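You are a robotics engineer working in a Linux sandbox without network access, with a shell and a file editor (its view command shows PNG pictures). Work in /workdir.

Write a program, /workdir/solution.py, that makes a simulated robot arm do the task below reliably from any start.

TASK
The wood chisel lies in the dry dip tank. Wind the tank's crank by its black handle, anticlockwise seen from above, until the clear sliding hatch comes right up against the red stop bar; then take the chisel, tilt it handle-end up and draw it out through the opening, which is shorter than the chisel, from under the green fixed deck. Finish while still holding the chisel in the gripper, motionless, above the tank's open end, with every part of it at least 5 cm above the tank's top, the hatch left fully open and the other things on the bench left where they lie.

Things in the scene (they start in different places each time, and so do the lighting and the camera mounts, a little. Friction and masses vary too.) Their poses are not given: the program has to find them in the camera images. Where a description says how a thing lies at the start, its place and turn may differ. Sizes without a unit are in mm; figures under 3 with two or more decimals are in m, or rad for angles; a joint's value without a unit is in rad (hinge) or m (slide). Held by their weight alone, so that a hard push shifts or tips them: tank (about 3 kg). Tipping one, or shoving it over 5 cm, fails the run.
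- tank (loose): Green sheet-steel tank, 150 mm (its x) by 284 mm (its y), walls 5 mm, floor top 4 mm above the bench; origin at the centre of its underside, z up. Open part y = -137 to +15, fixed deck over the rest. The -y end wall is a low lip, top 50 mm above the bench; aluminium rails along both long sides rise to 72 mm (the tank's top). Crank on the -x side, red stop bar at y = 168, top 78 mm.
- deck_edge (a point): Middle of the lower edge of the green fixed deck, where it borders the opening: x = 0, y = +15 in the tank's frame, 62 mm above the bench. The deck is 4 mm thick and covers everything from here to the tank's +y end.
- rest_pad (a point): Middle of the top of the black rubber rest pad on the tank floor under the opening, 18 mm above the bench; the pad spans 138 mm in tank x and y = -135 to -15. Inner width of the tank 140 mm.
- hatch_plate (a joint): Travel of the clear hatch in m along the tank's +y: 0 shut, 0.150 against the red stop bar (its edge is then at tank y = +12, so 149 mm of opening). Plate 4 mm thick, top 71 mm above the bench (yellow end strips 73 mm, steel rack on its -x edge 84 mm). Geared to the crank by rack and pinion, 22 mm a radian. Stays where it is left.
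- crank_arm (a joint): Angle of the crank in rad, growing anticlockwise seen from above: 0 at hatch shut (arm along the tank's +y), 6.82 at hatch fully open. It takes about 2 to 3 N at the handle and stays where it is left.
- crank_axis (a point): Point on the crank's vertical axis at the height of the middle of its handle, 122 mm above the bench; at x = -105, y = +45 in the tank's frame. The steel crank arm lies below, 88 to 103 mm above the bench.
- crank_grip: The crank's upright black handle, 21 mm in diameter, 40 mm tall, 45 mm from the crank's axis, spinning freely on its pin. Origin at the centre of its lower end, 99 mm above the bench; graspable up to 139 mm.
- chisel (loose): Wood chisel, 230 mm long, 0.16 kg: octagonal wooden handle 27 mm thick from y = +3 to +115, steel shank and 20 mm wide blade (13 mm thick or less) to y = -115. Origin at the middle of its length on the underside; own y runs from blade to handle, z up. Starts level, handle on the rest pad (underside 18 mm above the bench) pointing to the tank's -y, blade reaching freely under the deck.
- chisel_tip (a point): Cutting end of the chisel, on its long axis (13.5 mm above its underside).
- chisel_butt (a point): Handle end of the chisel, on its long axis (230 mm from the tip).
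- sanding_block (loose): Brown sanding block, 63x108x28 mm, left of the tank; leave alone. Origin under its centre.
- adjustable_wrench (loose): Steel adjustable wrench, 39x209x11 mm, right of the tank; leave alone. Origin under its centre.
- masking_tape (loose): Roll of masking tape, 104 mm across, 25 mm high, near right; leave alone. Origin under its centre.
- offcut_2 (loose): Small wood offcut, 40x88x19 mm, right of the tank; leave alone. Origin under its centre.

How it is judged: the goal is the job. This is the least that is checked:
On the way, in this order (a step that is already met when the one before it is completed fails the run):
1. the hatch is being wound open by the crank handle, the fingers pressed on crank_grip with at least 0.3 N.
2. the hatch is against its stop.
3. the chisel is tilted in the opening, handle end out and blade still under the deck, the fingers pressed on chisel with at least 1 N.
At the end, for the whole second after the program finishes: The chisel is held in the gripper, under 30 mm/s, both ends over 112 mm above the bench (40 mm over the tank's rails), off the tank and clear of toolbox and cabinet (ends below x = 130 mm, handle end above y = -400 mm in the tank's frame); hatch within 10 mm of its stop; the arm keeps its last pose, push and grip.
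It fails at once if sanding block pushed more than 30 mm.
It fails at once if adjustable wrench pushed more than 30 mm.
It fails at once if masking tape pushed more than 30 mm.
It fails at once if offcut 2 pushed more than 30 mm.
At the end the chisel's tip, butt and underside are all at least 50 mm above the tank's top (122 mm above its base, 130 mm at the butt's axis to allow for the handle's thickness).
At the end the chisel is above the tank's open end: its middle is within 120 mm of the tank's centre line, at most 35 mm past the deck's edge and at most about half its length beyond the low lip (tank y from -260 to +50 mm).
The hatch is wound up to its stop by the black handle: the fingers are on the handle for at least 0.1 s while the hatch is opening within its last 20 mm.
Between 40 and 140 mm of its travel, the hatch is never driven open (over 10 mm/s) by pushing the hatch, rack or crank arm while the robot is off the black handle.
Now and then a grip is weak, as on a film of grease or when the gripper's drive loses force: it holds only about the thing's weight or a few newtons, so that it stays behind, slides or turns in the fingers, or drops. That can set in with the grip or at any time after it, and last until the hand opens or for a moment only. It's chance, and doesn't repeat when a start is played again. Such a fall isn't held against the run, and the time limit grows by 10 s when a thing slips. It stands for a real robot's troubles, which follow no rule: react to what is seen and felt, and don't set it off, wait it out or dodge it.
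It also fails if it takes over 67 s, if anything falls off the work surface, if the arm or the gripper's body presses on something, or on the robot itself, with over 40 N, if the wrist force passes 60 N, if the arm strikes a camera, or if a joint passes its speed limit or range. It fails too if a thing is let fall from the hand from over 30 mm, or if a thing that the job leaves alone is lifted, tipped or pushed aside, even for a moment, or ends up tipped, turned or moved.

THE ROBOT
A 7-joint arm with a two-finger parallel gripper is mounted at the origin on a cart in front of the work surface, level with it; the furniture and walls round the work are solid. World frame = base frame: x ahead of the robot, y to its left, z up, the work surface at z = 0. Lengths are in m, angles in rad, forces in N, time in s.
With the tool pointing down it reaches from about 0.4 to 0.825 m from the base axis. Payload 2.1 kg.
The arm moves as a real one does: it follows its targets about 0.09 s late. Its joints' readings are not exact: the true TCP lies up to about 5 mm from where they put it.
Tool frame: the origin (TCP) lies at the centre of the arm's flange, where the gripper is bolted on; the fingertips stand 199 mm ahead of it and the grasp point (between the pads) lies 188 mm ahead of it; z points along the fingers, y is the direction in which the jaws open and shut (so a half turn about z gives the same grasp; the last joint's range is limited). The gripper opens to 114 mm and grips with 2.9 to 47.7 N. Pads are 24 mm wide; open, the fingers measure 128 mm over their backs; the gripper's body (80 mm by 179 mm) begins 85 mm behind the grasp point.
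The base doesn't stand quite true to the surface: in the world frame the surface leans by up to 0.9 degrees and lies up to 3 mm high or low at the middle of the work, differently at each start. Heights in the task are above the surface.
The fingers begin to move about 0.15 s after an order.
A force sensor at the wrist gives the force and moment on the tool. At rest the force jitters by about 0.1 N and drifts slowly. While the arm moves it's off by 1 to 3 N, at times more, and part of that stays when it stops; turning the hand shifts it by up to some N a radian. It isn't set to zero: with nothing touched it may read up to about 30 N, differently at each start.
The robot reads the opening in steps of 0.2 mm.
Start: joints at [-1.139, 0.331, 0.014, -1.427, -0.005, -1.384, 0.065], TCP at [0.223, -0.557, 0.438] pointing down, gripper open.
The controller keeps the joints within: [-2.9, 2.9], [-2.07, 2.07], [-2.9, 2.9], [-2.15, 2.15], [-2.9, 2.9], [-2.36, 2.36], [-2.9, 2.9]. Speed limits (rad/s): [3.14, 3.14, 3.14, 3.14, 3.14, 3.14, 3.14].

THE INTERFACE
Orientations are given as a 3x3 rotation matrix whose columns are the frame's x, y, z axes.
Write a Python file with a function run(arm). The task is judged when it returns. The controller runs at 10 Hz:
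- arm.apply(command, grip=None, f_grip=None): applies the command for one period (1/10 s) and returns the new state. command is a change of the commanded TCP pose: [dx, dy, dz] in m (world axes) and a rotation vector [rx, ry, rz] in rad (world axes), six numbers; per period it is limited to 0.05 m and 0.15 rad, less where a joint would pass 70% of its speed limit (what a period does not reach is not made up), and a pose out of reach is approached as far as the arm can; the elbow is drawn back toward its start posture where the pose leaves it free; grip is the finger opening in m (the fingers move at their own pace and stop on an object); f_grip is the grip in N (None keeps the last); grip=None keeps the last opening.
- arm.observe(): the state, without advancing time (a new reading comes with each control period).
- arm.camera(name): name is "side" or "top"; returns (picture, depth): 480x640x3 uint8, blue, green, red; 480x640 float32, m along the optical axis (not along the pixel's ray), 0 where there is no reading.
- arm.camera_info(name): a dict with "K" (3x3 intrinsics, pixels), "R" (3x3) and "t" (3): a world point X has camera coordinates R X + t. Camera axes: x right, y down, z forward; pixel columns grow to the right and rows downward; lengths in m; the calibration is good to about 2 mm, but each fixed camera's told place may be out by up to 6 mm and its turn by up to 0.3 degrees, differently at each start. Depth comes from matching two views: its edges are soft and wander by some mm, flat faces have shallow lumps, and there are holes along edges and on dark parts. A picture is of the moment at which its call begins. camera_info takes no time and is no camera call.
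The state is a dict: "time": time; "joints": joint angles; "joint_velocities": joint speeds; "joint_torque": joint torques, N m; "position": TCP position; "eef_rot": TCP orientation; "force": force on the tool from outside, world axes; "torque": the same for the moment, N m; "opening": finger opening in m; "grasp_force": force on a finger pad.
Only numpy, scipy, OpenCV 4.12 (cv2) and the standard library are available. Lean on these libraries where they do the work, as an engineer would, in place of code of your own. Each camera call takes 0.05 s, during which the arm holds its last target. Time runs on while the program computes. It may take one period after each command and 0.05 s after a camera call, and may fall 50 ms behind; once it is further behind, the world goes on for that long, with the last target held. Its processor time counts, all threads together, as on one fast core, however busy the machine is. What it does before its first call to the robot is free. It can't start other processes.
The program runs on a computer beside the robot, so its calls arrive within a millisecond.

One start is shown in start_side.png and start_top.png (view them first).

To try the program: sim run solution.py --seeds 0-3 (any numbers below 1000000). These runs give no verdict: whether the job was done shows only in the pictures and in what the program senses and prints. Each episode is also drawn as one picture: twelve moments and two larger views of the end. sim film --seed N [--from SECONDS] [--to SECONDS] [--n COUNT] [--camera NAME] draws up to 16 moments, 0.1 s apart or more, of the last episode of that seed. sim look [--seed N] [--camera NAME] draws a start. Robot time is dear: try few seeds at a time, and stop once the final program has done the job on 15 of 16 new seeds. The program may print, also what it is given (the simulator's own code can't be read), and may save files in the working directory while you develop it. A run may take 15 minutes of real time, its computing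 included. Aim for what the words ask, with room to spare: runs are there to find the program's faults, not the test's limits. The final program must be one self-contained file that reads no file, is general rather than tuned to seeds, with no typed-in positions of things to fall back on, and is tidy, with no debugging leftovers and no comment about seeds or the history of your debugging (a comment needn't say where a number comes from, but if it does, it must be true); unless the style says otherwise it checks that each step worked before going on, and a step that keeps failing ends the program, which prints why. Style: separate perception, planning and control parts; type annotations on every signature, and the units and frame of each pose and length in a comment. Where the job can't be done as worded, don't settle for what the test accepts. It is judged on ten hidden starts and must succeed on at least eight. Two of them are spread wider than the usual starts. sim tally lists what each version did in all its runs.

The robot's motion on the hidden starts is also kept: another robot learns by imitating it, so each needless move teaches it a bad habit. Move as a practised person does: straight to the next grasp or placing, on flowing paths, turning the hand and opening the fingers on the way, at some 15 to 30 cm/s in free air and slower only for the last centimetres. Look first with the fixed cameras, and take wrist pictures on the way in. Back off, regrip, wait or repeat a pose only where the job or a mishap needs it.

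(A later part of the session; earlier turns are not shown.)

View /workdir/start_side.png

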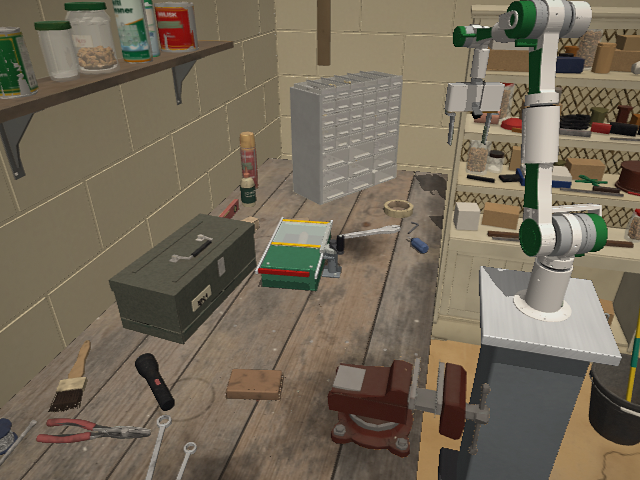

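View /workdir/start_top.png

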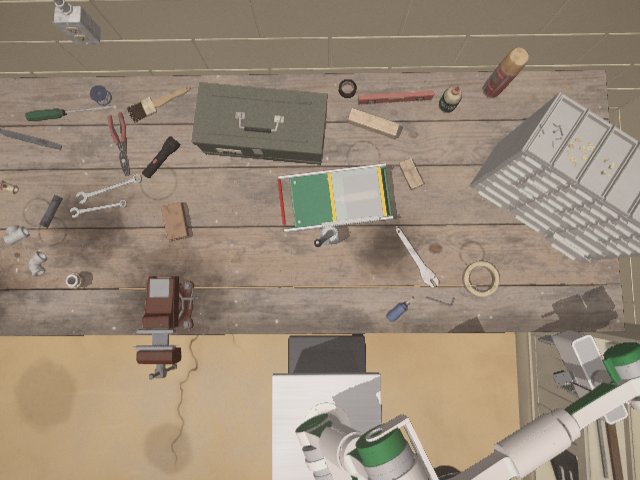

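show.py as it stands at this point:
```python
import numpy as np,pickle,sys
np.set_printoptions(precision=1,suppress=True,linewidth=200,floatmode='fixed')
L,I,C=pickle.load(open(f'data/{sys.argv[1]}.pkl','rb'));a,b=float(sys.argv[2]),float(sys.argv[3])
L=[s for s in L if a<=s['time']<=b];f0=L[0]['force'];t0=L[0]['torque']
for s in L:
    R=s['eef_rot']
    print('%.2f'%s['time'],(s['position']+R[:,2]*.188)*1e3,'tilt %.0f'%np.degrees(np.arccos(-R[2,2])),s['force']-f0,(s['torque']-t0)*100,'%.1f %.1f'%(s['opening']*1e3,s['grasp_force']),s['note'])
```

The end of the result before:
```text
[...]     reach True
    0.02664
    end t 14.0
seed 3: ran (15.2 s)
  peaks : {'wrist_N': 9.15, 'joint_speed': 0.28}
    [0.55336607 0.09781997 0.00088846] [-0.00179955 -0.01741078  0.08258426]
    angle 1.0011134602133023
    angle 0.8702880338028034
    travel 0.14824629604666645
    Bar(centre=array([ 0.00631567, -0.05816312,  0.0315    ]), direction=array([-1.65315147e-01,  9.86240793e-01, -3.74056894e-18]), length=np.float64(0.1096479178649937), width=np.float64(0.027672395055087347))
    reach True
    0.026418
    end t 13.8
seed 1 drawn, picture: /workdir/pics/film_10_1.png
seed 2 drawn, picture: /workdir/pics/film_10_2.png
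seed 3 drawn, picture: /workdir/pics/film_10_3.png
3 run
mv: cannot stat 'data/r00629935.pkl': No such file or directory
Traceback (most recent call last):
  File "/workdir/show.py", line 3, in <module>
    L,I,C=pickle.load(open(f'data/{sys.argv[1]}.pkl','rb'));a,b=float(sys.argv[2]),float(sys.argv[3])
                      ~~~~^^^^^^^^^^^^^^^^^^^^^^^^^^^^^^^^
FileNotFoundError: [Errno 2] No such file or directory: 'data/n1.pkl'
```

View /workdir/pics/film_10_1.png

View /workdir/pics/film_10_2.png

```bash
cd /workdir; python3 show.py n2 3.2 30; python3 show.py n3 4.3 9
```

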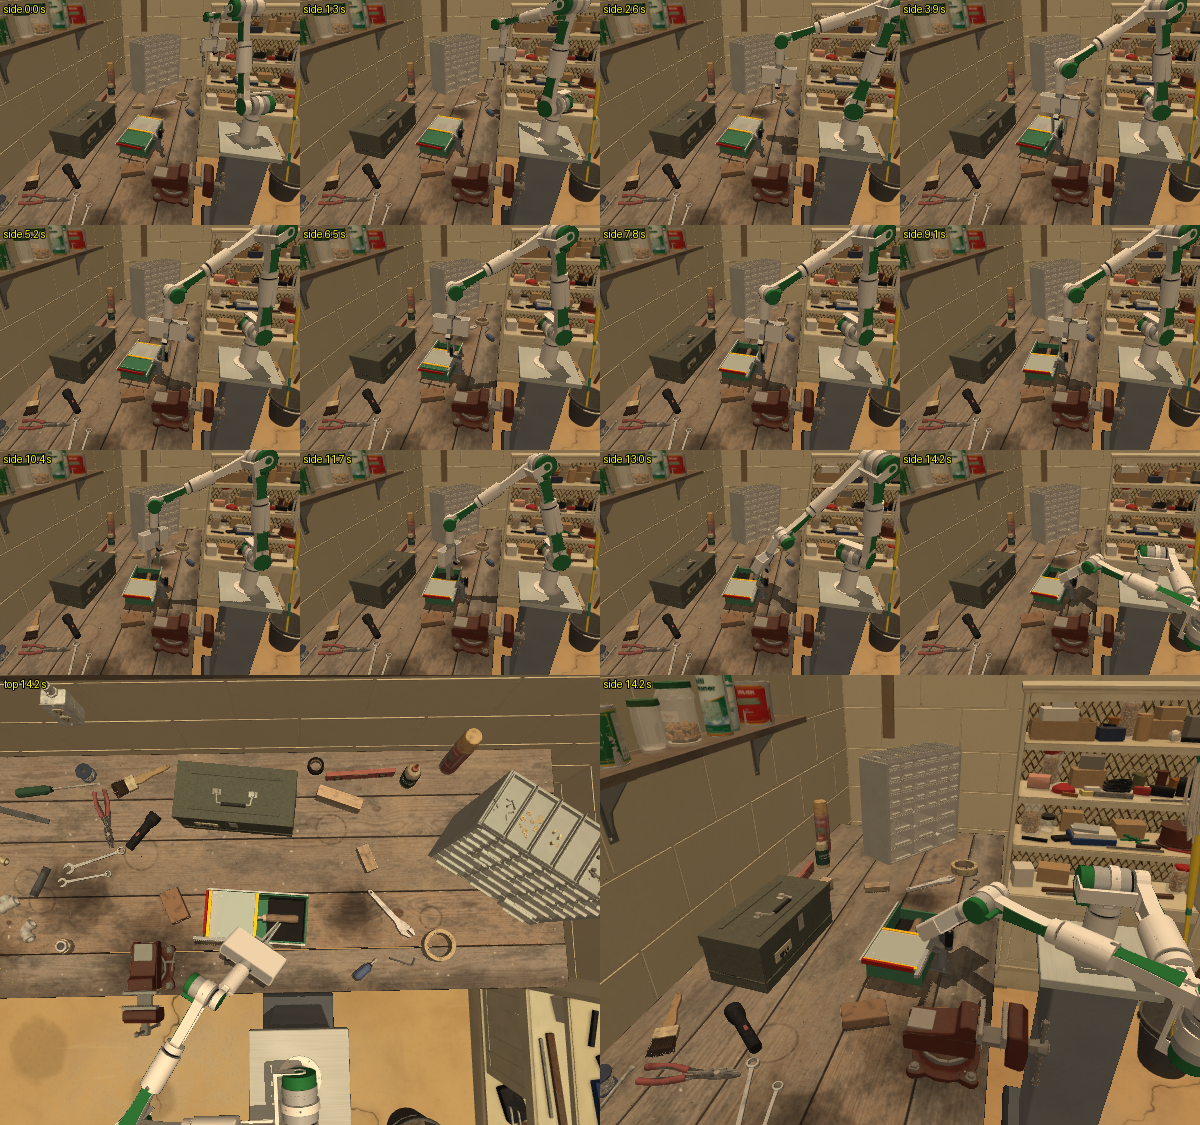

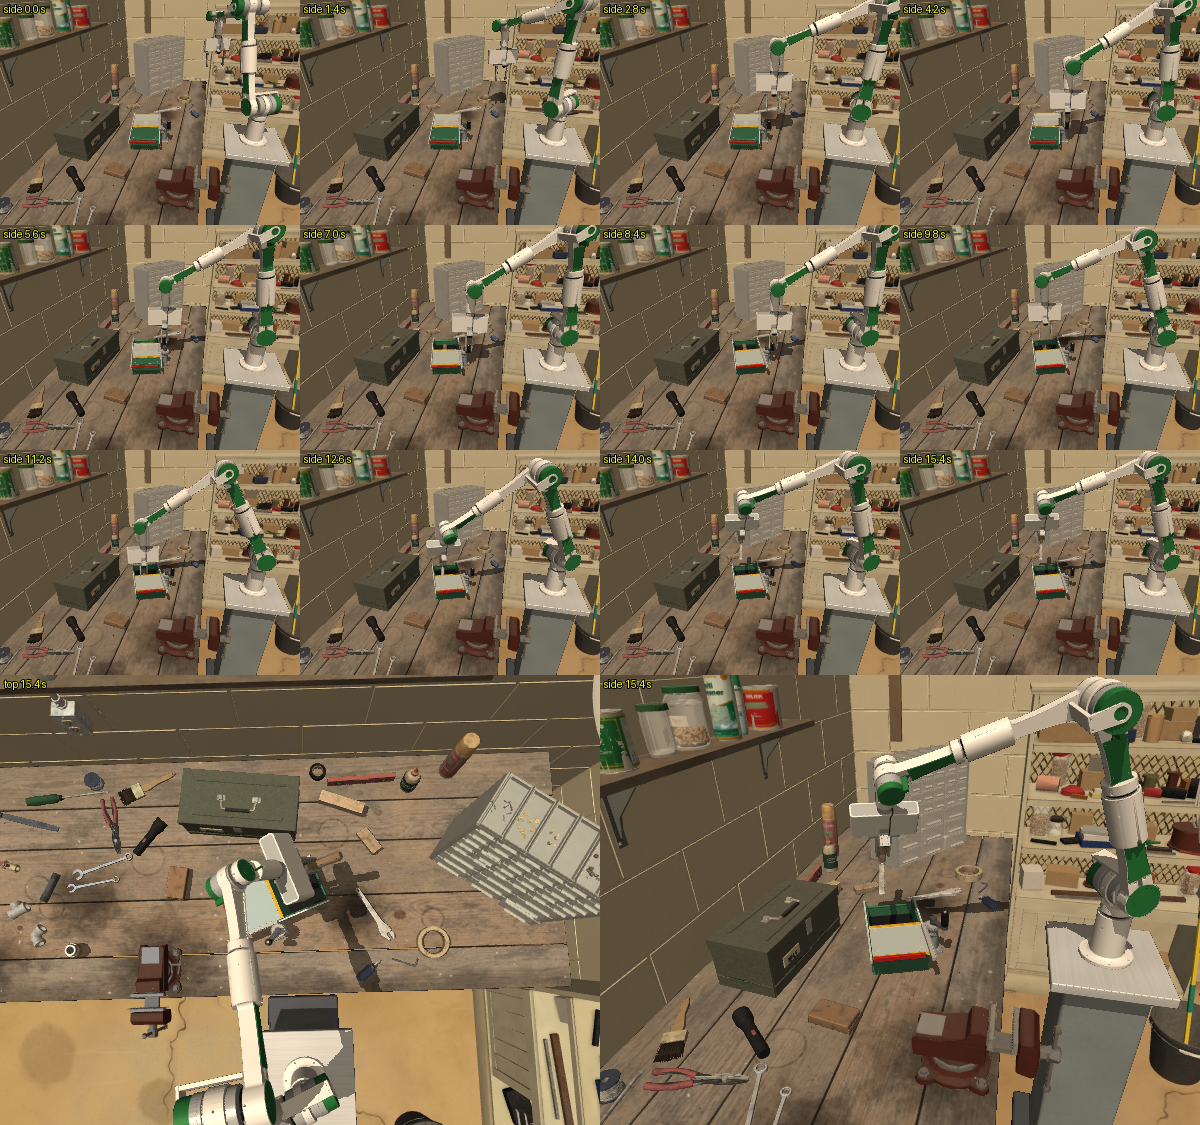

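```text
3.25 [458.3 137.8 161.7] tilt 1 [0.0 0.0 0.0] [0.0 0.0 0.0] 55.1 0.0 
3.35 [457.7 137.6 147.8] tilt 1 [ 0.9 -0.5 -0.1] [-2.0  2.2  0.9] 55.1 0.0 
3.45 [456.0 136.5 136.8] tilt 1 [-0.6  0.5 -0.3] [-3.3  4.7  1.5] 55.1 0.0 
3.55 [456.1 135.8 128.5] tilt 1 [ 0.2  0.1 -0.5] [-1.4  4.5  0.1] 55.1 0.0 
3.65 [456.5 134.9 125.1] tilt 1 [ 0.1 -0.2 -0.4] [-1.5  3.6 -0.1] 55.1 0.0 
3.75 [456.1 134.0 124.0] tilt 1 [-0.3  0.1 -0.1] [-3.2  2.5  1.4] 52.2 0.0 
3.85 [455.0 134.6 123.1] tilt 1 [-0.4  0.2  0.2] [-2.5  5.3 -0.0] 40.4 0.0 
3.95 [454.0 135.8 123.0] tilt 1 [-1.5 -0.0  0.1] [-6.0 39.2  1.0] 27.1 0.9 
4.05 [454.7 137.1 123.1] tilt 1 [-0.5 -1.2 -2.3] [-22.0  26.0   1.3] 20.2 20.0 
4.15 [454.8 137.1 123.1] tilt 1 [-1.4 -0.4 -2.9] [-7.6 37.5  1.3] 20.2 20.0 
4.30 [455.1 137.2 123.1] tilt 1 [-0.5 -0.4 -3.8] [-7.5 29.3  0.7] 20.2 20.0 a 0.32 drag -0.7 rad -0.3 c [-8.4 -5.3 -0.3] 
4.40 [455.0 137.2 123.2] tilt 1 [ 1.0  0.7 -7.7] [ 5.5 12.0  1.9] 20.2 20.0 a 0.46 drag 1.2 rad 0.0 c [-8.4 -5.3 -0.6] 
4.50 [450.3 134.3 123.1] tilt 1 [-0.1  3.6 -7.6] [40.1  7.1  1.4] 20.2 20.0 a 0.67 drag 2.2 rad 2.7 c [-8.8 -4.7 -0.9] 
4.60 [442.2 126.4 123.0] tilt 1 [ 0.8  2.5 -8.3] [43.7  9.8  2.4] 20.2 20.0 a 0.93 drag 2.4 rad 0.9 c [-9.  -4.6 -1.2] 
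4.70 [435.4 115.7 122.8] tilt 1 [-0.1  2.1 -7.5] [46.7 21.9  1.9] 20.2 20.0 a 1.19 drag 1.8 rad 0.9 c [-9.2 -4.5 -1.5] 
4.80 [430.8 104.2 122.7] tilt 1 [-0.0  2.9 -8.0] [45.6 20.2  2.0] 20.2 20.0 a 1.45 drag 2.8 rad 0.5 c [-9.3 -4.5 -1.8] 
4.90 [428.5  92.7 122.5] tilt 1 [-4.4  2.7 -3.6] [57.9 92.6  2.3] 20.2 20.0 a 1.71 drag 3.0 rad 4.1 c [-10.3  -4.6  -2. ] 
5.00 [428.9  80.7 122.3] tilt 1 [-6.7  2.0 -1.2] [ 36.8 131.2   0.9] 20.2 20.0 a 1.97 drag 4.1 rad 5.6 c [-11.6  -5.1  -2. ] 
5.10 [432.0  68.1 122.1] tilt 1 [-7.0 -1.1  1.5] [-11.8 156.2   1.2] 20.2 20.0 a 2.23 drag 3.1 rad 6.4 c [-12.9  -6.   -2. ] 
5.20 [439.6  55.5 122.1] tilt 0 [-4.5 -0.9 -2.6] [-12.7  92.2   1.7] 20.2 20.0 a 2.49 drag 2.9 rad 3.6 c [-13.5  -6.7  -2.1] 
5.30 [449.4  47.1 122.0] tilt 0 [-5.5 -2.1 -1.6] [-56.3 107.0  -0.4] 20.2 20.0 a 2.75 drag 4.1 rad 4.3 c [-14.   -7.7  -2.2] 
5.40 [462.2  41.6 122.0] tilt 0 [-4.1 -3.9 -1.7] [-93.5  87.6  -0.2] 20.2 20.0 a 3.01 drag 3.4 rad 4.6 c [-14.2  -8.8  -2.2] 
5.50 [474.8  41.0 122.1] tilt 0 [-3.0 -4.4 -2.9] [-88.8  56.1  -1.8] 20.2 20.0 a 3.27 drag 3.4 rad 4.3 c [-14.1  -9.9  -2.4] 
5.60 [487.2  43.1 122.2] tilt 1 [-0.8 -4.2 -3.0] [-101.1   32.9   -0.6] 20.2 20.0 a 3.53 drag 2.3 rad 3.8 c [-13.7 -10.8  -2.5] 
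5.70 [498.5  48.4 122.3] tilt 1 [ 1.0 -4.9 -3.1] [-100.6   10.6    0.4] 20.2 20.0 a 3.79 drag 2.1 rad 4.7 c [-13.1 -11.7  -2.6] 
5.80 [508.4  57.1 122.4] tilt 1 [ 1.9 -4.5 -3.5] [-94.7  -9.5  -0.6] 20.2 20.0 a 4.05 drag 2.3 rad 4.4 c [-12.2 -12.4  -2.8] 
5.90 [515.7  69.0 122.5] tilt 1 [ 1.7 -3.5 -1.9] [-70.2  -6.0  -2.3] 20.2 20.0 a 4.31 drag 2.5 rad 3.0 c [-11.5 -12.8  -2.8] 
6.00 [518.8  82.0 122.7] tilt 1 [ 1.2 -2.4 -0.8] [-53.0  -1.1   0.4] 20.2 20.0 a 4.57 drag 2.2 rad 1.6 c [-11.1 -12.8  -2.9] 
6.10 [518.3  94.2 122.8] tilt 1 [ 0.8 -1.7  0.2] [-47.1  -3.2   0.4] 20.2 20.0 a 4.83 drag 1.9 rad 0.7 c [-11.  -12.8  -2.8] 
6.20 [514.9 105.0 122.9] tilt 1 [-2.0 -2.9  3.9] [-72.6  64.6   2.5] 20.2 20.0 a 5.09 drag 2.1 rad -2.8 c [-11.6 -13.   -2.7] 
6.30 [509.7 113.5 122.9] tilt 1 [-2.0 -5.6  5.4] [-108.8   70.6    1.7] 20.2 20.0 a 5.35 drag 3.5 rad -4.8 c [-12.6 -13.7  -2.5] 
6.40 [501.8 121.3 123.0] tilt 1 [-2.2 -5.9  4.1] [-123.7   48.6   -0.3] 20.2 20.0 a 5.61 drag 2.3 rad -5.9 c [-13.6 -14.8  -2.3] 
6.50 [492.1 126.8 123.0] tilt 1 [-0.0 -5.8  2.3] [-115.4   12.2   -0.3] 20.2 20.0 a 5.87 drag 2.5 rad -5.2 c [-14.2 -16.   -2.3] 
6.60 [481.1 129.9 123.0] tilt 1 [ 1.0 -5.4  0.7] [-104.4  -15.1   -1.1] 20.2 20.0 a 6.13 drag 2.1 rad -5.2 c [-14.4 -17.3  -2.2] 
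6.70 [469.4 130.2 123.0] tilt 1 [ 2.7 -3.9  0.0] [-94.7 -29.3  -0.5] 20.2 20.0 a 6.37 drag 2.4 rad -4.1 c [-14.3 -18.3  -2.3] 
6.80 [460.6 128.3 122.9] tilt 1 [ 4.0 -2.9  0.1] [-78.8 -39.3  -0.7] 20.2 20.0 a 6.53 drag 3.0 rad -4.1 c [-14.  -19.3  -2.3] 
6.90 [453.3 125.3 122.8] tilt 1 [ 3.0 -2.5  0.3] [-60.7 -45.7   0.4] 20.2 20.0 a 6.63 drag 1.6 rad -3.6 c [-13.7 -20.1  -2.2] 
7.00 [449.0 122.7 122.8] tilt 1 [ 3.3 -1.7  0.8] [-41.2 -42.8  -0.0] 20.2 20.0 a 6.70 drag 1.9 rad -3.2 c [-13.2 -20.8  -2.2] 
7.10 [446.3 120.7 122.7] tilt 1 [ 2.2 -0.6  1.6] [-18.8 -34.1  -0.7] 20.2 20.0 a 6.75 drag 1.4 rad -1.8 c [-13.  -21.2  -2.2] 
7.20 [444.4 119.1 122.7] tilt 1 [ 2.0 -0.3  2.1] [-13.2 -32.3  -0.2] 20.2 20.0 a 6.80 drag 1.4 rad -1.5 c [-12.7 -21.5  -2.1] 
7.30 [442.8 117.7 122.7] tilt 1 [ 2.6 -0.4  2.3] [-14.3 -39.3   0.6] 20.2 20.0 a 6.85 drag 1.7 rad -2.0 c [-12.4 -21.8  -2. ] 
7.40 [441.7 116.6 122.7] tilt 1 [4.5 1.3 0.6] [ 12.9 -81.0   0.1] 20.2 20.0 a 6.90 drag 4.1 rad -2.2 c [-12.  -22.2  -1.9] 
7.50 [440.9 115.8 122.7] tilt 1 [ 5.8  1.9 -0.4] [  26.4 -101.5   -0.1] 20.2 20.0 a 6.95 drag 5.3 rad -2.9 c [-11.5 -22.7  -2. ] 
7.60 [439.3 114.3 122.7] tilt 1 [5.3 1.6 0.4] [ 24.7 -94.5   1.4] 20.2 20.0 a 7.00 drag 4.6 rad -3.0 c [-10.9 -23.2  -1.9] 
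7.70 [438.1 112.9 122.6] tilt 1 [4.7 2.3 0.3] [ 35.7 -80.1  -0.0] 20.2 20.0 a 7.05 drag 4.6 rad -2.3 c [-10.5 -23.6  -1.9] 
7.80 [436.9 111.2 122.6] tilt 1 [3.7 3.3 1.2] [ 56.7 -66.9   1.0] 20.2 20.0 a 7.10 drag 4.8 rad -1.2 c [-10.2 -23.7  -1.9] 
7.90 [435.7 108.9 122.6] tilt 1 [2.3 3.4 2.0] [ 68.7 -45.5   1.6] 20.2 20.0 a 7.15 drag 4.0 rad -0.2 c [-10.2 -23.8  -1.8] 
8.00 [434.4 105.7 122.5] tilt 1 [2.1 4.3 3.3] [ 84.8 -28.0   0.6] 20.2 20.0 a 7.20 drag 4.7 rad 0.3 c [-10.3 -23.7  -1.7] 
8.10 [433.0 101.6 122.5] tilt 1 [1.4 4.2 4.3] [ 84.7 -13.1   1.6] 20.2 20.0 a 7.25 drag 4.3 rad 0.5 c [-10.4 -23.7  -1.5] 
8.25 [432.1  98.0 122.4] tilt 1 [-0.0  4.8  3.9] [93.5  5.2  1.2] 20.2 20.0 
8.40 [430.2  91.3 121.7] tilt 0 [ 0.5  0.3 -0.5] [0.1 4.2 0.8] 28.6 0.0 
8.50 [430.9  88.9 121.8] tilt 0 [ 0.6 -0.7 -0.9] [-3.6  0.4  2.0] 41.5 0.0 
8.60 [431.0  91.7 121.7] tilt 1 [ 0.6 -0.4 -1.1] [-2.8 -0.7 -0.3] 52.6 0.0 
8.70 [429.2  96.7 125.6] tilt 1 [-0.3  1.7 -1.3] [13.9  6.0  1.0] 54.6 0.0 
8.80 [431.0  97.1 137.2] tilt 1 [ 0.3 -0.2 -0.1] [0.1 3.6 0.4] 55.1 0.0 
8.90 [434.7  97.3 151.2] tilt 1 [ 0.3  0.2 -0.2] [-1.5  3.5  0.8] 55.1 0.0 
9.00 [441.5  96.3 162.3] tilt 1 [-1.3  0.2  0.1] [-0.1  6.2  2.7] 55.1 0.0 
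9.10 [452.5  92.8 168.5] tilt 1 [-0.3  0.0  0.1] [-0.3  2.2  0.7] 55.1 0.0 
9.20 [466.8  88.0 168.5] tilt 1 [ 0.4  0.7 -1.5] [-0.2  2.9  0.0] 55.1 0.0 
9.30 [486.0  81.9 165.3] tilt 1 [ 0.2 -0.0 -0.4] [0.7 5.0 1.3] 55.1 0.0 
9.40 [510.0  74.2 161.0] tilt 1 [0.1 0.8 0.3] [2.1 2.9 1.6] 55.1 0.0 
9.50 [535.6  64.7 156.3] tilt 1 [-0.0 -1.0 -1.2] [-0.7  2.8  0.6] 55.1 0.0 
9.60 [561.3  56.5 151.7] tilt 1 [ 0.7 -1.4 -1.2] [-0.3  1.2  0.4] 55.1 0.0 
9.70 [582.0  49.3 147.0] tilt 1 [ 1.1 -0.8  0.0] [0.0 1.8 0.1] 55.1 0.0 
9.80 [596.1  44.4 139.7] tilt 1 [ 0.3 -0.6 -0.5] [0.4 1.7 0.8] 55.1 0.0 
9.90 [605.2  41.9 128.4] tilt 1 [ 0.3 -0.6 -0.3] [-0.4  1.0  1.4] 55.1 0.0 
10.00 [610.4  41.7 114.0] tilt 1 [-0.6  0.3  0.9] [-0.2  2.6  1.0] 55.1 0.0 
10.10 [613.6  42.7  96.6] tilt 1 [ 0.7 -0.5 -0.5] [0.6 2.9 0.8] 55.1 0.0 
10.20 [613.2  43.9  77.5] tilt 1 [-0.3 -0.6 -0.3] [-0.3  2.2 -1.1] 55.1 0.0 
10.30 [612.1  44.8  60.4] tilt 1 [ 0.8 -0.1 -1.2] [3.6 2.9 0.3] 55.1 0.0 
10.40 [610.7  44.0  48.6] tilt 1 [-0.4  0.1 -0.9] [1.0 3.5 0.7] 55.1 0.0 
10.50 [609.2  43.3  42.3] tilt 1 [-0.7  0.1 -0.4] [1.2 5.9 0.8] 55.1 0.0 
10.60 [609.6  42.8  38.0] tilt 1 [-0.0  0.1 -0.4] [2.2 3.2 1.3] 55.1 0.0 
10.70 [609.6  42.5  34.2] tilt 1 [ 0.7  0.9 -0.4] [ 2.7  4.3 -0.4] 55.1 0.0 
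10.80 [609.5  42.3  31.8] tilt 1 [ 0.0 -0.0 -0.3] [0.8 3.8 2.3] 55.1 0.0 
10.90 [609.7  42.2  31.6] tilt 1 [ 0.2 -0.1 -0.3] [2.1 3.1 0.9] 52.2 0.0 
11.00 [608.6  41.8  31.2] tilt 1 [-2.4 -0.4  1.2] [-5.7 51.1  2.6] 40.4 0.9 
11.10 [608.7  41.7  31.1] tilt 1 [-2.8 -0.4  1.8] [-6.3 32.2 -4.0] 27.3 14.4 
11.20 [609.5  41.9  31.2] tilt 1 [-0.7  0.0  1.1] [-6.2 20.6  0.8] 26.6 39.4 
11.30 [609.5  41.9  31.1] tilt 1 [-1.4  0.9  2.1] [16.6 34.5 -0.0] 26.6 39.4 
11.40 [610.1  40.5  31.3] tilt 1 [ 0.3 -1.3 -2.0] [-10.5   0.4   0.5] 26.6 39.4 
11.50 [610.0  39.4  34.7] tilt 3 [ 0.1 -0.2 -2.6] [6.9 4.1 0.4] 26.6 39.4 
11.60 [609.0  40.3  40.4] tilt 7 [-0.1  0.1 -2.3] [11.5  5.7  1.2] 26.6 39.4 
11.70 [609.0  42.0  46.5] tilt 10 [ 0.1  0.2 -2.1] [16.1  8.4  2.0] 26.6 39.4 
11.80 [609.2  43.0  52.4] tilt 13 [-0.4  0.7 -1.4] [24.8 10.4  0.8] 26.6 39.4 
11.90 [610.4  40.8  58.3] tilt 16 [-0.4  0.5 -1.6] [29.8 15.4  1.2] 26.6 39.4 
12.00 [614.8  35.7  65.2] tilt 19 [ 0.0 -0.3 -1.6] [28.4 16.1  0.3] 26.6 39.4 
12.10 [617.7  28.7  73.0] tilt 22 [-0.2  0.6 -2.4] [30.0 15.5  0.2] 26.6 39.4 
12.20 [619.7  22.4  80.3] tilt 24 [ 0.6 -0.6 -1.9] [32.6 15.7  0.8] 26.6 39.4 
12.30 [620.9  18.4  87.0] tilt 27 [ 0.3  0.0 -1.9] [35.5 18.7  0.3] 26.6 39.4 
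12.40 [623.0  17.0  93.5] tilt 29 [ 0.5  2.3 -2.0] [57.3 12.7  9.1] 26.6 39.4 
12.50 [623.2   6.1  99.3] tilt 31 [ 0.3 -0.8 -2.6] [43.2 21.0  0.3] 26.6 39.4 
12.60 [626.6  -6.6 106.5] tilt 31 [-0.6 -0.1 -2.7] [46.8 19.9  0.8] 26.6 39.4 
12.70 [632.0 -20.4 116.4] tilt 31 [ 0.1 -0.6 -1.3] [42.0 18.8 -0.8] 26.6 39.4 
12.80 [636.5 -33.4 126.5] tilt 31 [ 0.3  0.8 -1.8] [42.6 18.0  1.7] 26.6 39.4 
12.90 [638.9 -44.6 138.2] tilt 31 [-0.5 -0.4 -2.2] [32.8 21.8 -2.9] 26.6 39.4 
13.00 [640.7 -49.4 153.3] tilt 31 [-0.1 -0.6 -2.6] [39.2 19.5  0.3] 26.6 39.4 
13.10 [641.5 -49.7 171.6] tilt 31 [ 0.7  0.7 -2.1] [42.9 17.8  2.8] 26.6 39.4 
13.20 [641.6 -48.8 190.8] tilt 31 [ 0.4 -0.1 -2.5] [42.0 18.4  1.9] 26.6 39.4 
13.30 [641.9 -47.1 209.3] tilt 31 [-0.2  1.6 -1.7] [48.4 17.9  3.6] 26.6 39.4 
13.40 [641.8 -47.7 224.3] tilt 31 [ 0.3 -0.1 -1.5] [37.9 15.9  1.5] 26.6 39.4 
13.50 [641.7 -47.7 232.6] tilt 31 [ 0.3  0.3 -1.4] [40.7 16.9  1.2] 26.6 39.4 
13.60 [641.3 -47.6 234.8] tilt 31 [-0.1  0.1 -1.8] [42.3 18.6  1.2] 26.6 39.4 
13.70 [641.1 -47.4 234.4] tilt 31 [ 0.3  0.2 -2.3] [42.3 19.3  0.8] 26.6 39.4 
13.80 [641.3 -47.4 234.5] tilt 31 [ 0.3  0.3 -2.3] [43.2 16.7  1.6] 26.6 39.4 
13.90 [641.5 -47.6 234.8] tilt 31 [ 0.6  0.4 -2.2] [42.3 18.2  1.4] 26.6 39.4 
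14.00 [641.6 -47.7 235.0] tilt 31 [ 0.3  0.1 -2.4] [43.5 19.3 -0.6] 26.6 39.4 
4.30 [401.7 156.2 122.8] tilt 1 [0.0 0.0 0.0] [0.0 0.0 0.0] 20.0 20.0 a 0.94 drag 1.7 rad 3.2 c [-3.7 -4.5 -0.2] 
4.40 [400.4 153.9 122.8] tilt 1 [-1.4  0.9 -2.7] [17.7 27.7  1.0] 20.0 20.0 a 1.08 drag 2.0 rad 4.8 c [-4.8 -3.9 -0.4] 
4.50 [397.9 147.0 122.8] tilt 1 [-0.9  0.3 -3.6] [-0.9 14.9  0.2] 20.0 20.0 a 1.29 drag 2.3 rad 3.8 c [-5.6 -3.6 -0.6] 
4.60 [395.3 136.3 122.7] tilt 1 [ 0.4 -0.4 -4.3] [-15.1  -5.1   1.4] 20.0 20.0 a 1.55 drag 2.6 rad 1.8 c [-6.1 -3.5 -0.9] 
4.70 [394.9 124.1 122.7] tilt 1 [ 1.9 -1.0 -5.6] [-24.1 -29.9   0.2] 20.0 20.0 a 1.81 drag 2.2 rad -0.3 c [-6.  -3.5 -1.3] 
4.80 [397.4 113.6 122.6] tilt 1 [ 1.8 -0.6 -7.3] [-21.2 -29.8  -0.2] 20.0 20.0 a 2.07 drag 2.4 rad -0.9 c [-5.8 -3.4 -1.6] 
4.90 [402.4 104.0 122.6] tilt 1 [ 1.8 -0.0 -5.2] [ -8.4 -35.8   1.2] 20.0 20.0 a 2.33 drag 2.5 rad -1.8 c [-5.4 -3.2 -1.9] 
5.00 [409.4  95.8 122.7] tilt 1 [ 1.5 -0.8 -3.9] [ -9.2 -26.5  -0.0] 20.0 20.0 a 2.59 drag 1.6 rad -1.7 c [-5.1 -2.8 -2.2] 
5.10 [418.3  89.6 122.8] tilt 1 [ 0.2 -1.5 -1.5] [-10.3 -11.8   0.1] 20.0 20.0 a 2.85 drag 2.0 rad -1.0 c [-5.  -2.6 -2.4] 
5.20 [430.3  85.5 123.0] tilt 1 [-0.5 -2.3  0.2] [-36.4   2.7  -0.7] 20.0 20.0 a 3.11 drag 2.3 rad -0.5 c [-5.  -2.5 -2.5] 
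5.30 [442.6  84.7 123.2] tilt 1 [-0.1 -2.8  1.4] [-49.5  11.2  -0.2] 20.0 20.0 a 3.37 drag 1.7 rad -0.6 c [-5.  -2.3 -2.5] 
5.40 [454.4  87.2 123.3] tilt 1 [-0.7 -2.3  3.6] [-43.0  21.2   0.5] 20.0 20.0 a 3.63 drag 1.9 rad -1.6 c [-5.2 -2.  -2.5] 
5.50 [464.9  92.5 123.5] tilt 1 [-1.2 -3.3  4.0] [-55.3  24.5   0.4] 20.0 20.0 a 3.89 drag 2.4 rad -1.5 c [-5.4 -1.7 -2.4] 
5.60 [473.3 100.0 123.7] tilt 1 [-1.1 -3.5  5.3] [-64.3  30.4  -0.1] 20.0 20.0 a 4.15 drag 2.0 rad -1.8 c [-5.7 -1.4 -2.3] 
5.70 [479.5 109.1 123.8] tilt 1 [-1.6 -3.3  6.9] [-77.0  34.5  -1.4] 20.0 20.0 a 4.41 drag 1.5 rad -2.8 c [-6.3 -1.  -2.1] 
5.80 [483.0 118.5 123.9] tilt 1 [-0.8 -4.7  5.9] [-88.9  24.3  -0.6] 20.0 20.0 a 4.67 drag 1.9 rad -2.1 c [-6.8 -1.  -2. ] 
5.90 [484.3 128.2 124.0] tilt 1 [ 0.3 -6.3  4.8] [-125.6  -15.4   -2.9] 20.0 20.0 a 4.93 drag 3.0 rad -1.5 c [-7.2 -1.  -1.9] 
6.00 [482.4 142.4 124.1] tilt 1 [ 2.6 -5.2  2.7] [-103.6  -60.3   -3.0] 20.0 20.0 a 5.19 drag 2.2 rad 0.3 c [-7.2 -1.  -1.9] 
6.10 [476.3 155.1 124.0] tilt 1 [ 1.7 -6.5  5.9] [-124.3  -21.0   -2.6] 20.0 20.0 a 5.45 drag 2.8 rad -1.7 c [-7.5 -1.2 -1.8] 
6.20 [467.8 164.3 123.9] tilt 1 [ 1.7 -7.4  6.6] [-133.3  -35.3   -1.8] 20.0 20.0 a 5.71 drag 2.8 rad -3.1 c [-8.  -1.8 -1.6] 
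6.30 [456.8 170.7 123.7] tilt 1 [ 2.1 -7.7  6.9] [-160.0  -44.0   -2.6] 20.0 20.0 a 5.97 drag 2.5 rad -3.7 c [-8.5 -2.6 -1.5] 
6.40 [445.0 173.8 123.5] tilt 1 [ 3.6 -7.7  5.1] [-172.7  -64.0   -4.5] 20.0 20.0 a 6.23 drag 2.9 rad -4.0 c [-8.7 -3.6 -1.4] 
6.50 [434.0 173.8 123.4] tilt 1 [ 3.9 -8.1  4.3] [-170.4  -84.8   -5.0] 20.0 20.0 a 6.44 drag 2.1 rad -5.0 c [-8.6 -4.8 -1.3] 
6.60 [425.7 171.9 123.2] tilt 1 [ 5.1 -7.6  3.9] [-158.8  -98.1   -3.2] 20.0 20.0 a 6.57 drag 2.3 rad -5.1 c [-8.3 -6.1 -1.2] 
6.70 [421.6 170.4 123.1] tilt 1 [ 4.6 -6.8  2.9] [-147.0  -90.2   -4.9] 20.0 20.0 a 6.66 drag 1.4 rad -4.4 c [-7.9 -7.1 -1.2] 
6.80 [418.3 168.7 123.1] tilt 1 [ 4.9 -6.2  2.0] [-124.8  -92.2   -4.1] 20.0 20.0 a 6.71 drag 1.6 rad -4.1 c [-7.4 -8.  -1.2] 
6.90 [415.3 166.9 123.0] tilt 1 [ 4.7 -4.9  1.9] [-103.1  -90.0   -3.2] 20.0 20.0 a 6.76 drag 1.8 rad -3.0 c [-7.  -8.7 -1.2] 
7.00 [413.0 165.3 123.0] tilt 1 [ 3.8 -4.7  2.8] [-74.1 -99.6  -2.4] 20.0 20.0 a 6.81 drag 1.0 rad -2.4 c [-6.7 -9.2 -1.2] 
7.10 [412.0 164.6 123.0] tilt 1 [ 7.2 -3.2 -0.2] [ -66.6 -140.0   -4.5] 20.0 20.0 a 6.86 drag 4.6 rad -3.2 c [-6.3 -9.8 -1.3] 
7.20 [410.0 163.0 122.9] tilt 1 [ 6.5 -2.4  0.4] [ -49.0 -128.1   -2.5] 20.0 20.0 a 6.91 drag 4.3 rad -2.3 c [ -5.9 -10.3  -1.4] 
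7.30 [408.2 161.4 122.9] tilt 1 [ 6.5 -2.2  0.4] [ -44.9 -134.6   -2.3] 20.0 20.0 a 6.96 drag 4.3 rad -2.4 c [ -5.5 -10.7  -1.5] 
7.40 [405.9 159.3 122.8] tilt 1 [ 5.2 -1.2  1.6] [ -24.0 -113.0   -3.2] 20.0 20.0 a 7.01 drag 4.0 rad -1.0 c [ -5.3 -10.9  -1.5] 
7.50 [404.3 157.3 122.8] tilt 1 [ 6.0 -1.5  1.7] [ -28.6 -119.6   -2.0] 20.0 20.0 a 7.06 drag 4.2 rad -2.0 c [ -5.  -11.3  -1.5] 
7.60 [402.7 154.9 122.7] tilt 1 [ 4.0 -0.5  3.7] [ -0.5 -86.6  -1.2] 20.0 20.0 a 7.11 drag 3.6 rad -0.0 c [ -5.  -11.3  -1.5] 
7.70 [401.5 152.4 122.7] tilt 1 [3.4 0.6 4.0] [ 17.6 -71.4   1.5] 20.0 20.0 a 7.16 drag 4.1 rad 0.9 c [ -5.1 -11.1  -1.4] 
7.80 [400.3 149.5 122.7] tilt 1 [2.7 0.1 4.2] [ 20.2 -63.4   0.9] 20.0 20.0 a 7.21 drag 3.3 rad 1.0 c [ -5.3 -11.   -1.4] 
7.90 [399.1 146.7 122.6] tilt 1 [2.5 0.4 4.6] [ 18.7 -63.3   1.4] 20.0 20.0 a 7.26 drag 3.6 rad 1.1 c [ -5.6 -10.8  -1.3] 
8.05 [398.3 144.3 122.6] tilt 1 [2.1 0.7 4.9] [ 22.0 -44.9   0.2] 20.0 20.0 
8.20 [396.5 138.8 122.1] tilt 1 [ 1.0 -3.5  2.2] [-60.0 -50.4  -1.8] 28.4 0.0 
8.30 [398.2 136.2 122.2] tilt 1 [ 2.0 -4.3  3.0] [-73.3 -57.8  -0.3] 41.3 0.0 
8.40 [397.2 139.4 122.1] tilt 1 [ 1.7 -4.3  2.7] [-64.5 -54.7  -1.3] 52.6 0.0 
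8.50 [395.4 143.9 125.8] tilt 1 [ 1.7 -3.5  2.0] [-63.8 -52.1  -1.6] 54.6 0.0 
8.60 [397.1 145.5 137.1] tilt 1 [ 2.1 -3.2  2.5] [-63.6 -52.9   0.3] 55.1 0.0 
8.70 [400.2 145.1 150.9] tilt 1 [ 1.7 -3.2  2.7] [-62.9 -53.0  -1.3] 55.1 0.0 
8.80 [406.3 143.1 161.8] tilt 1 [ 1.3 -3.0  2.4] [-63.3 -52.2  -1.6] 55.1 0.0 
8.90 [415.8 138.4 168.6] tilt 1 [ 1.9 -3.6  2.4] [-61.2 -51.5  -1.7] 55.1 0.0 
9.00 [428.5 131.7 169.5] tilt 1 [ 2.5 -3.7  2.6] [-62.0 -51.3  -0.6] 55.1 0.0
```

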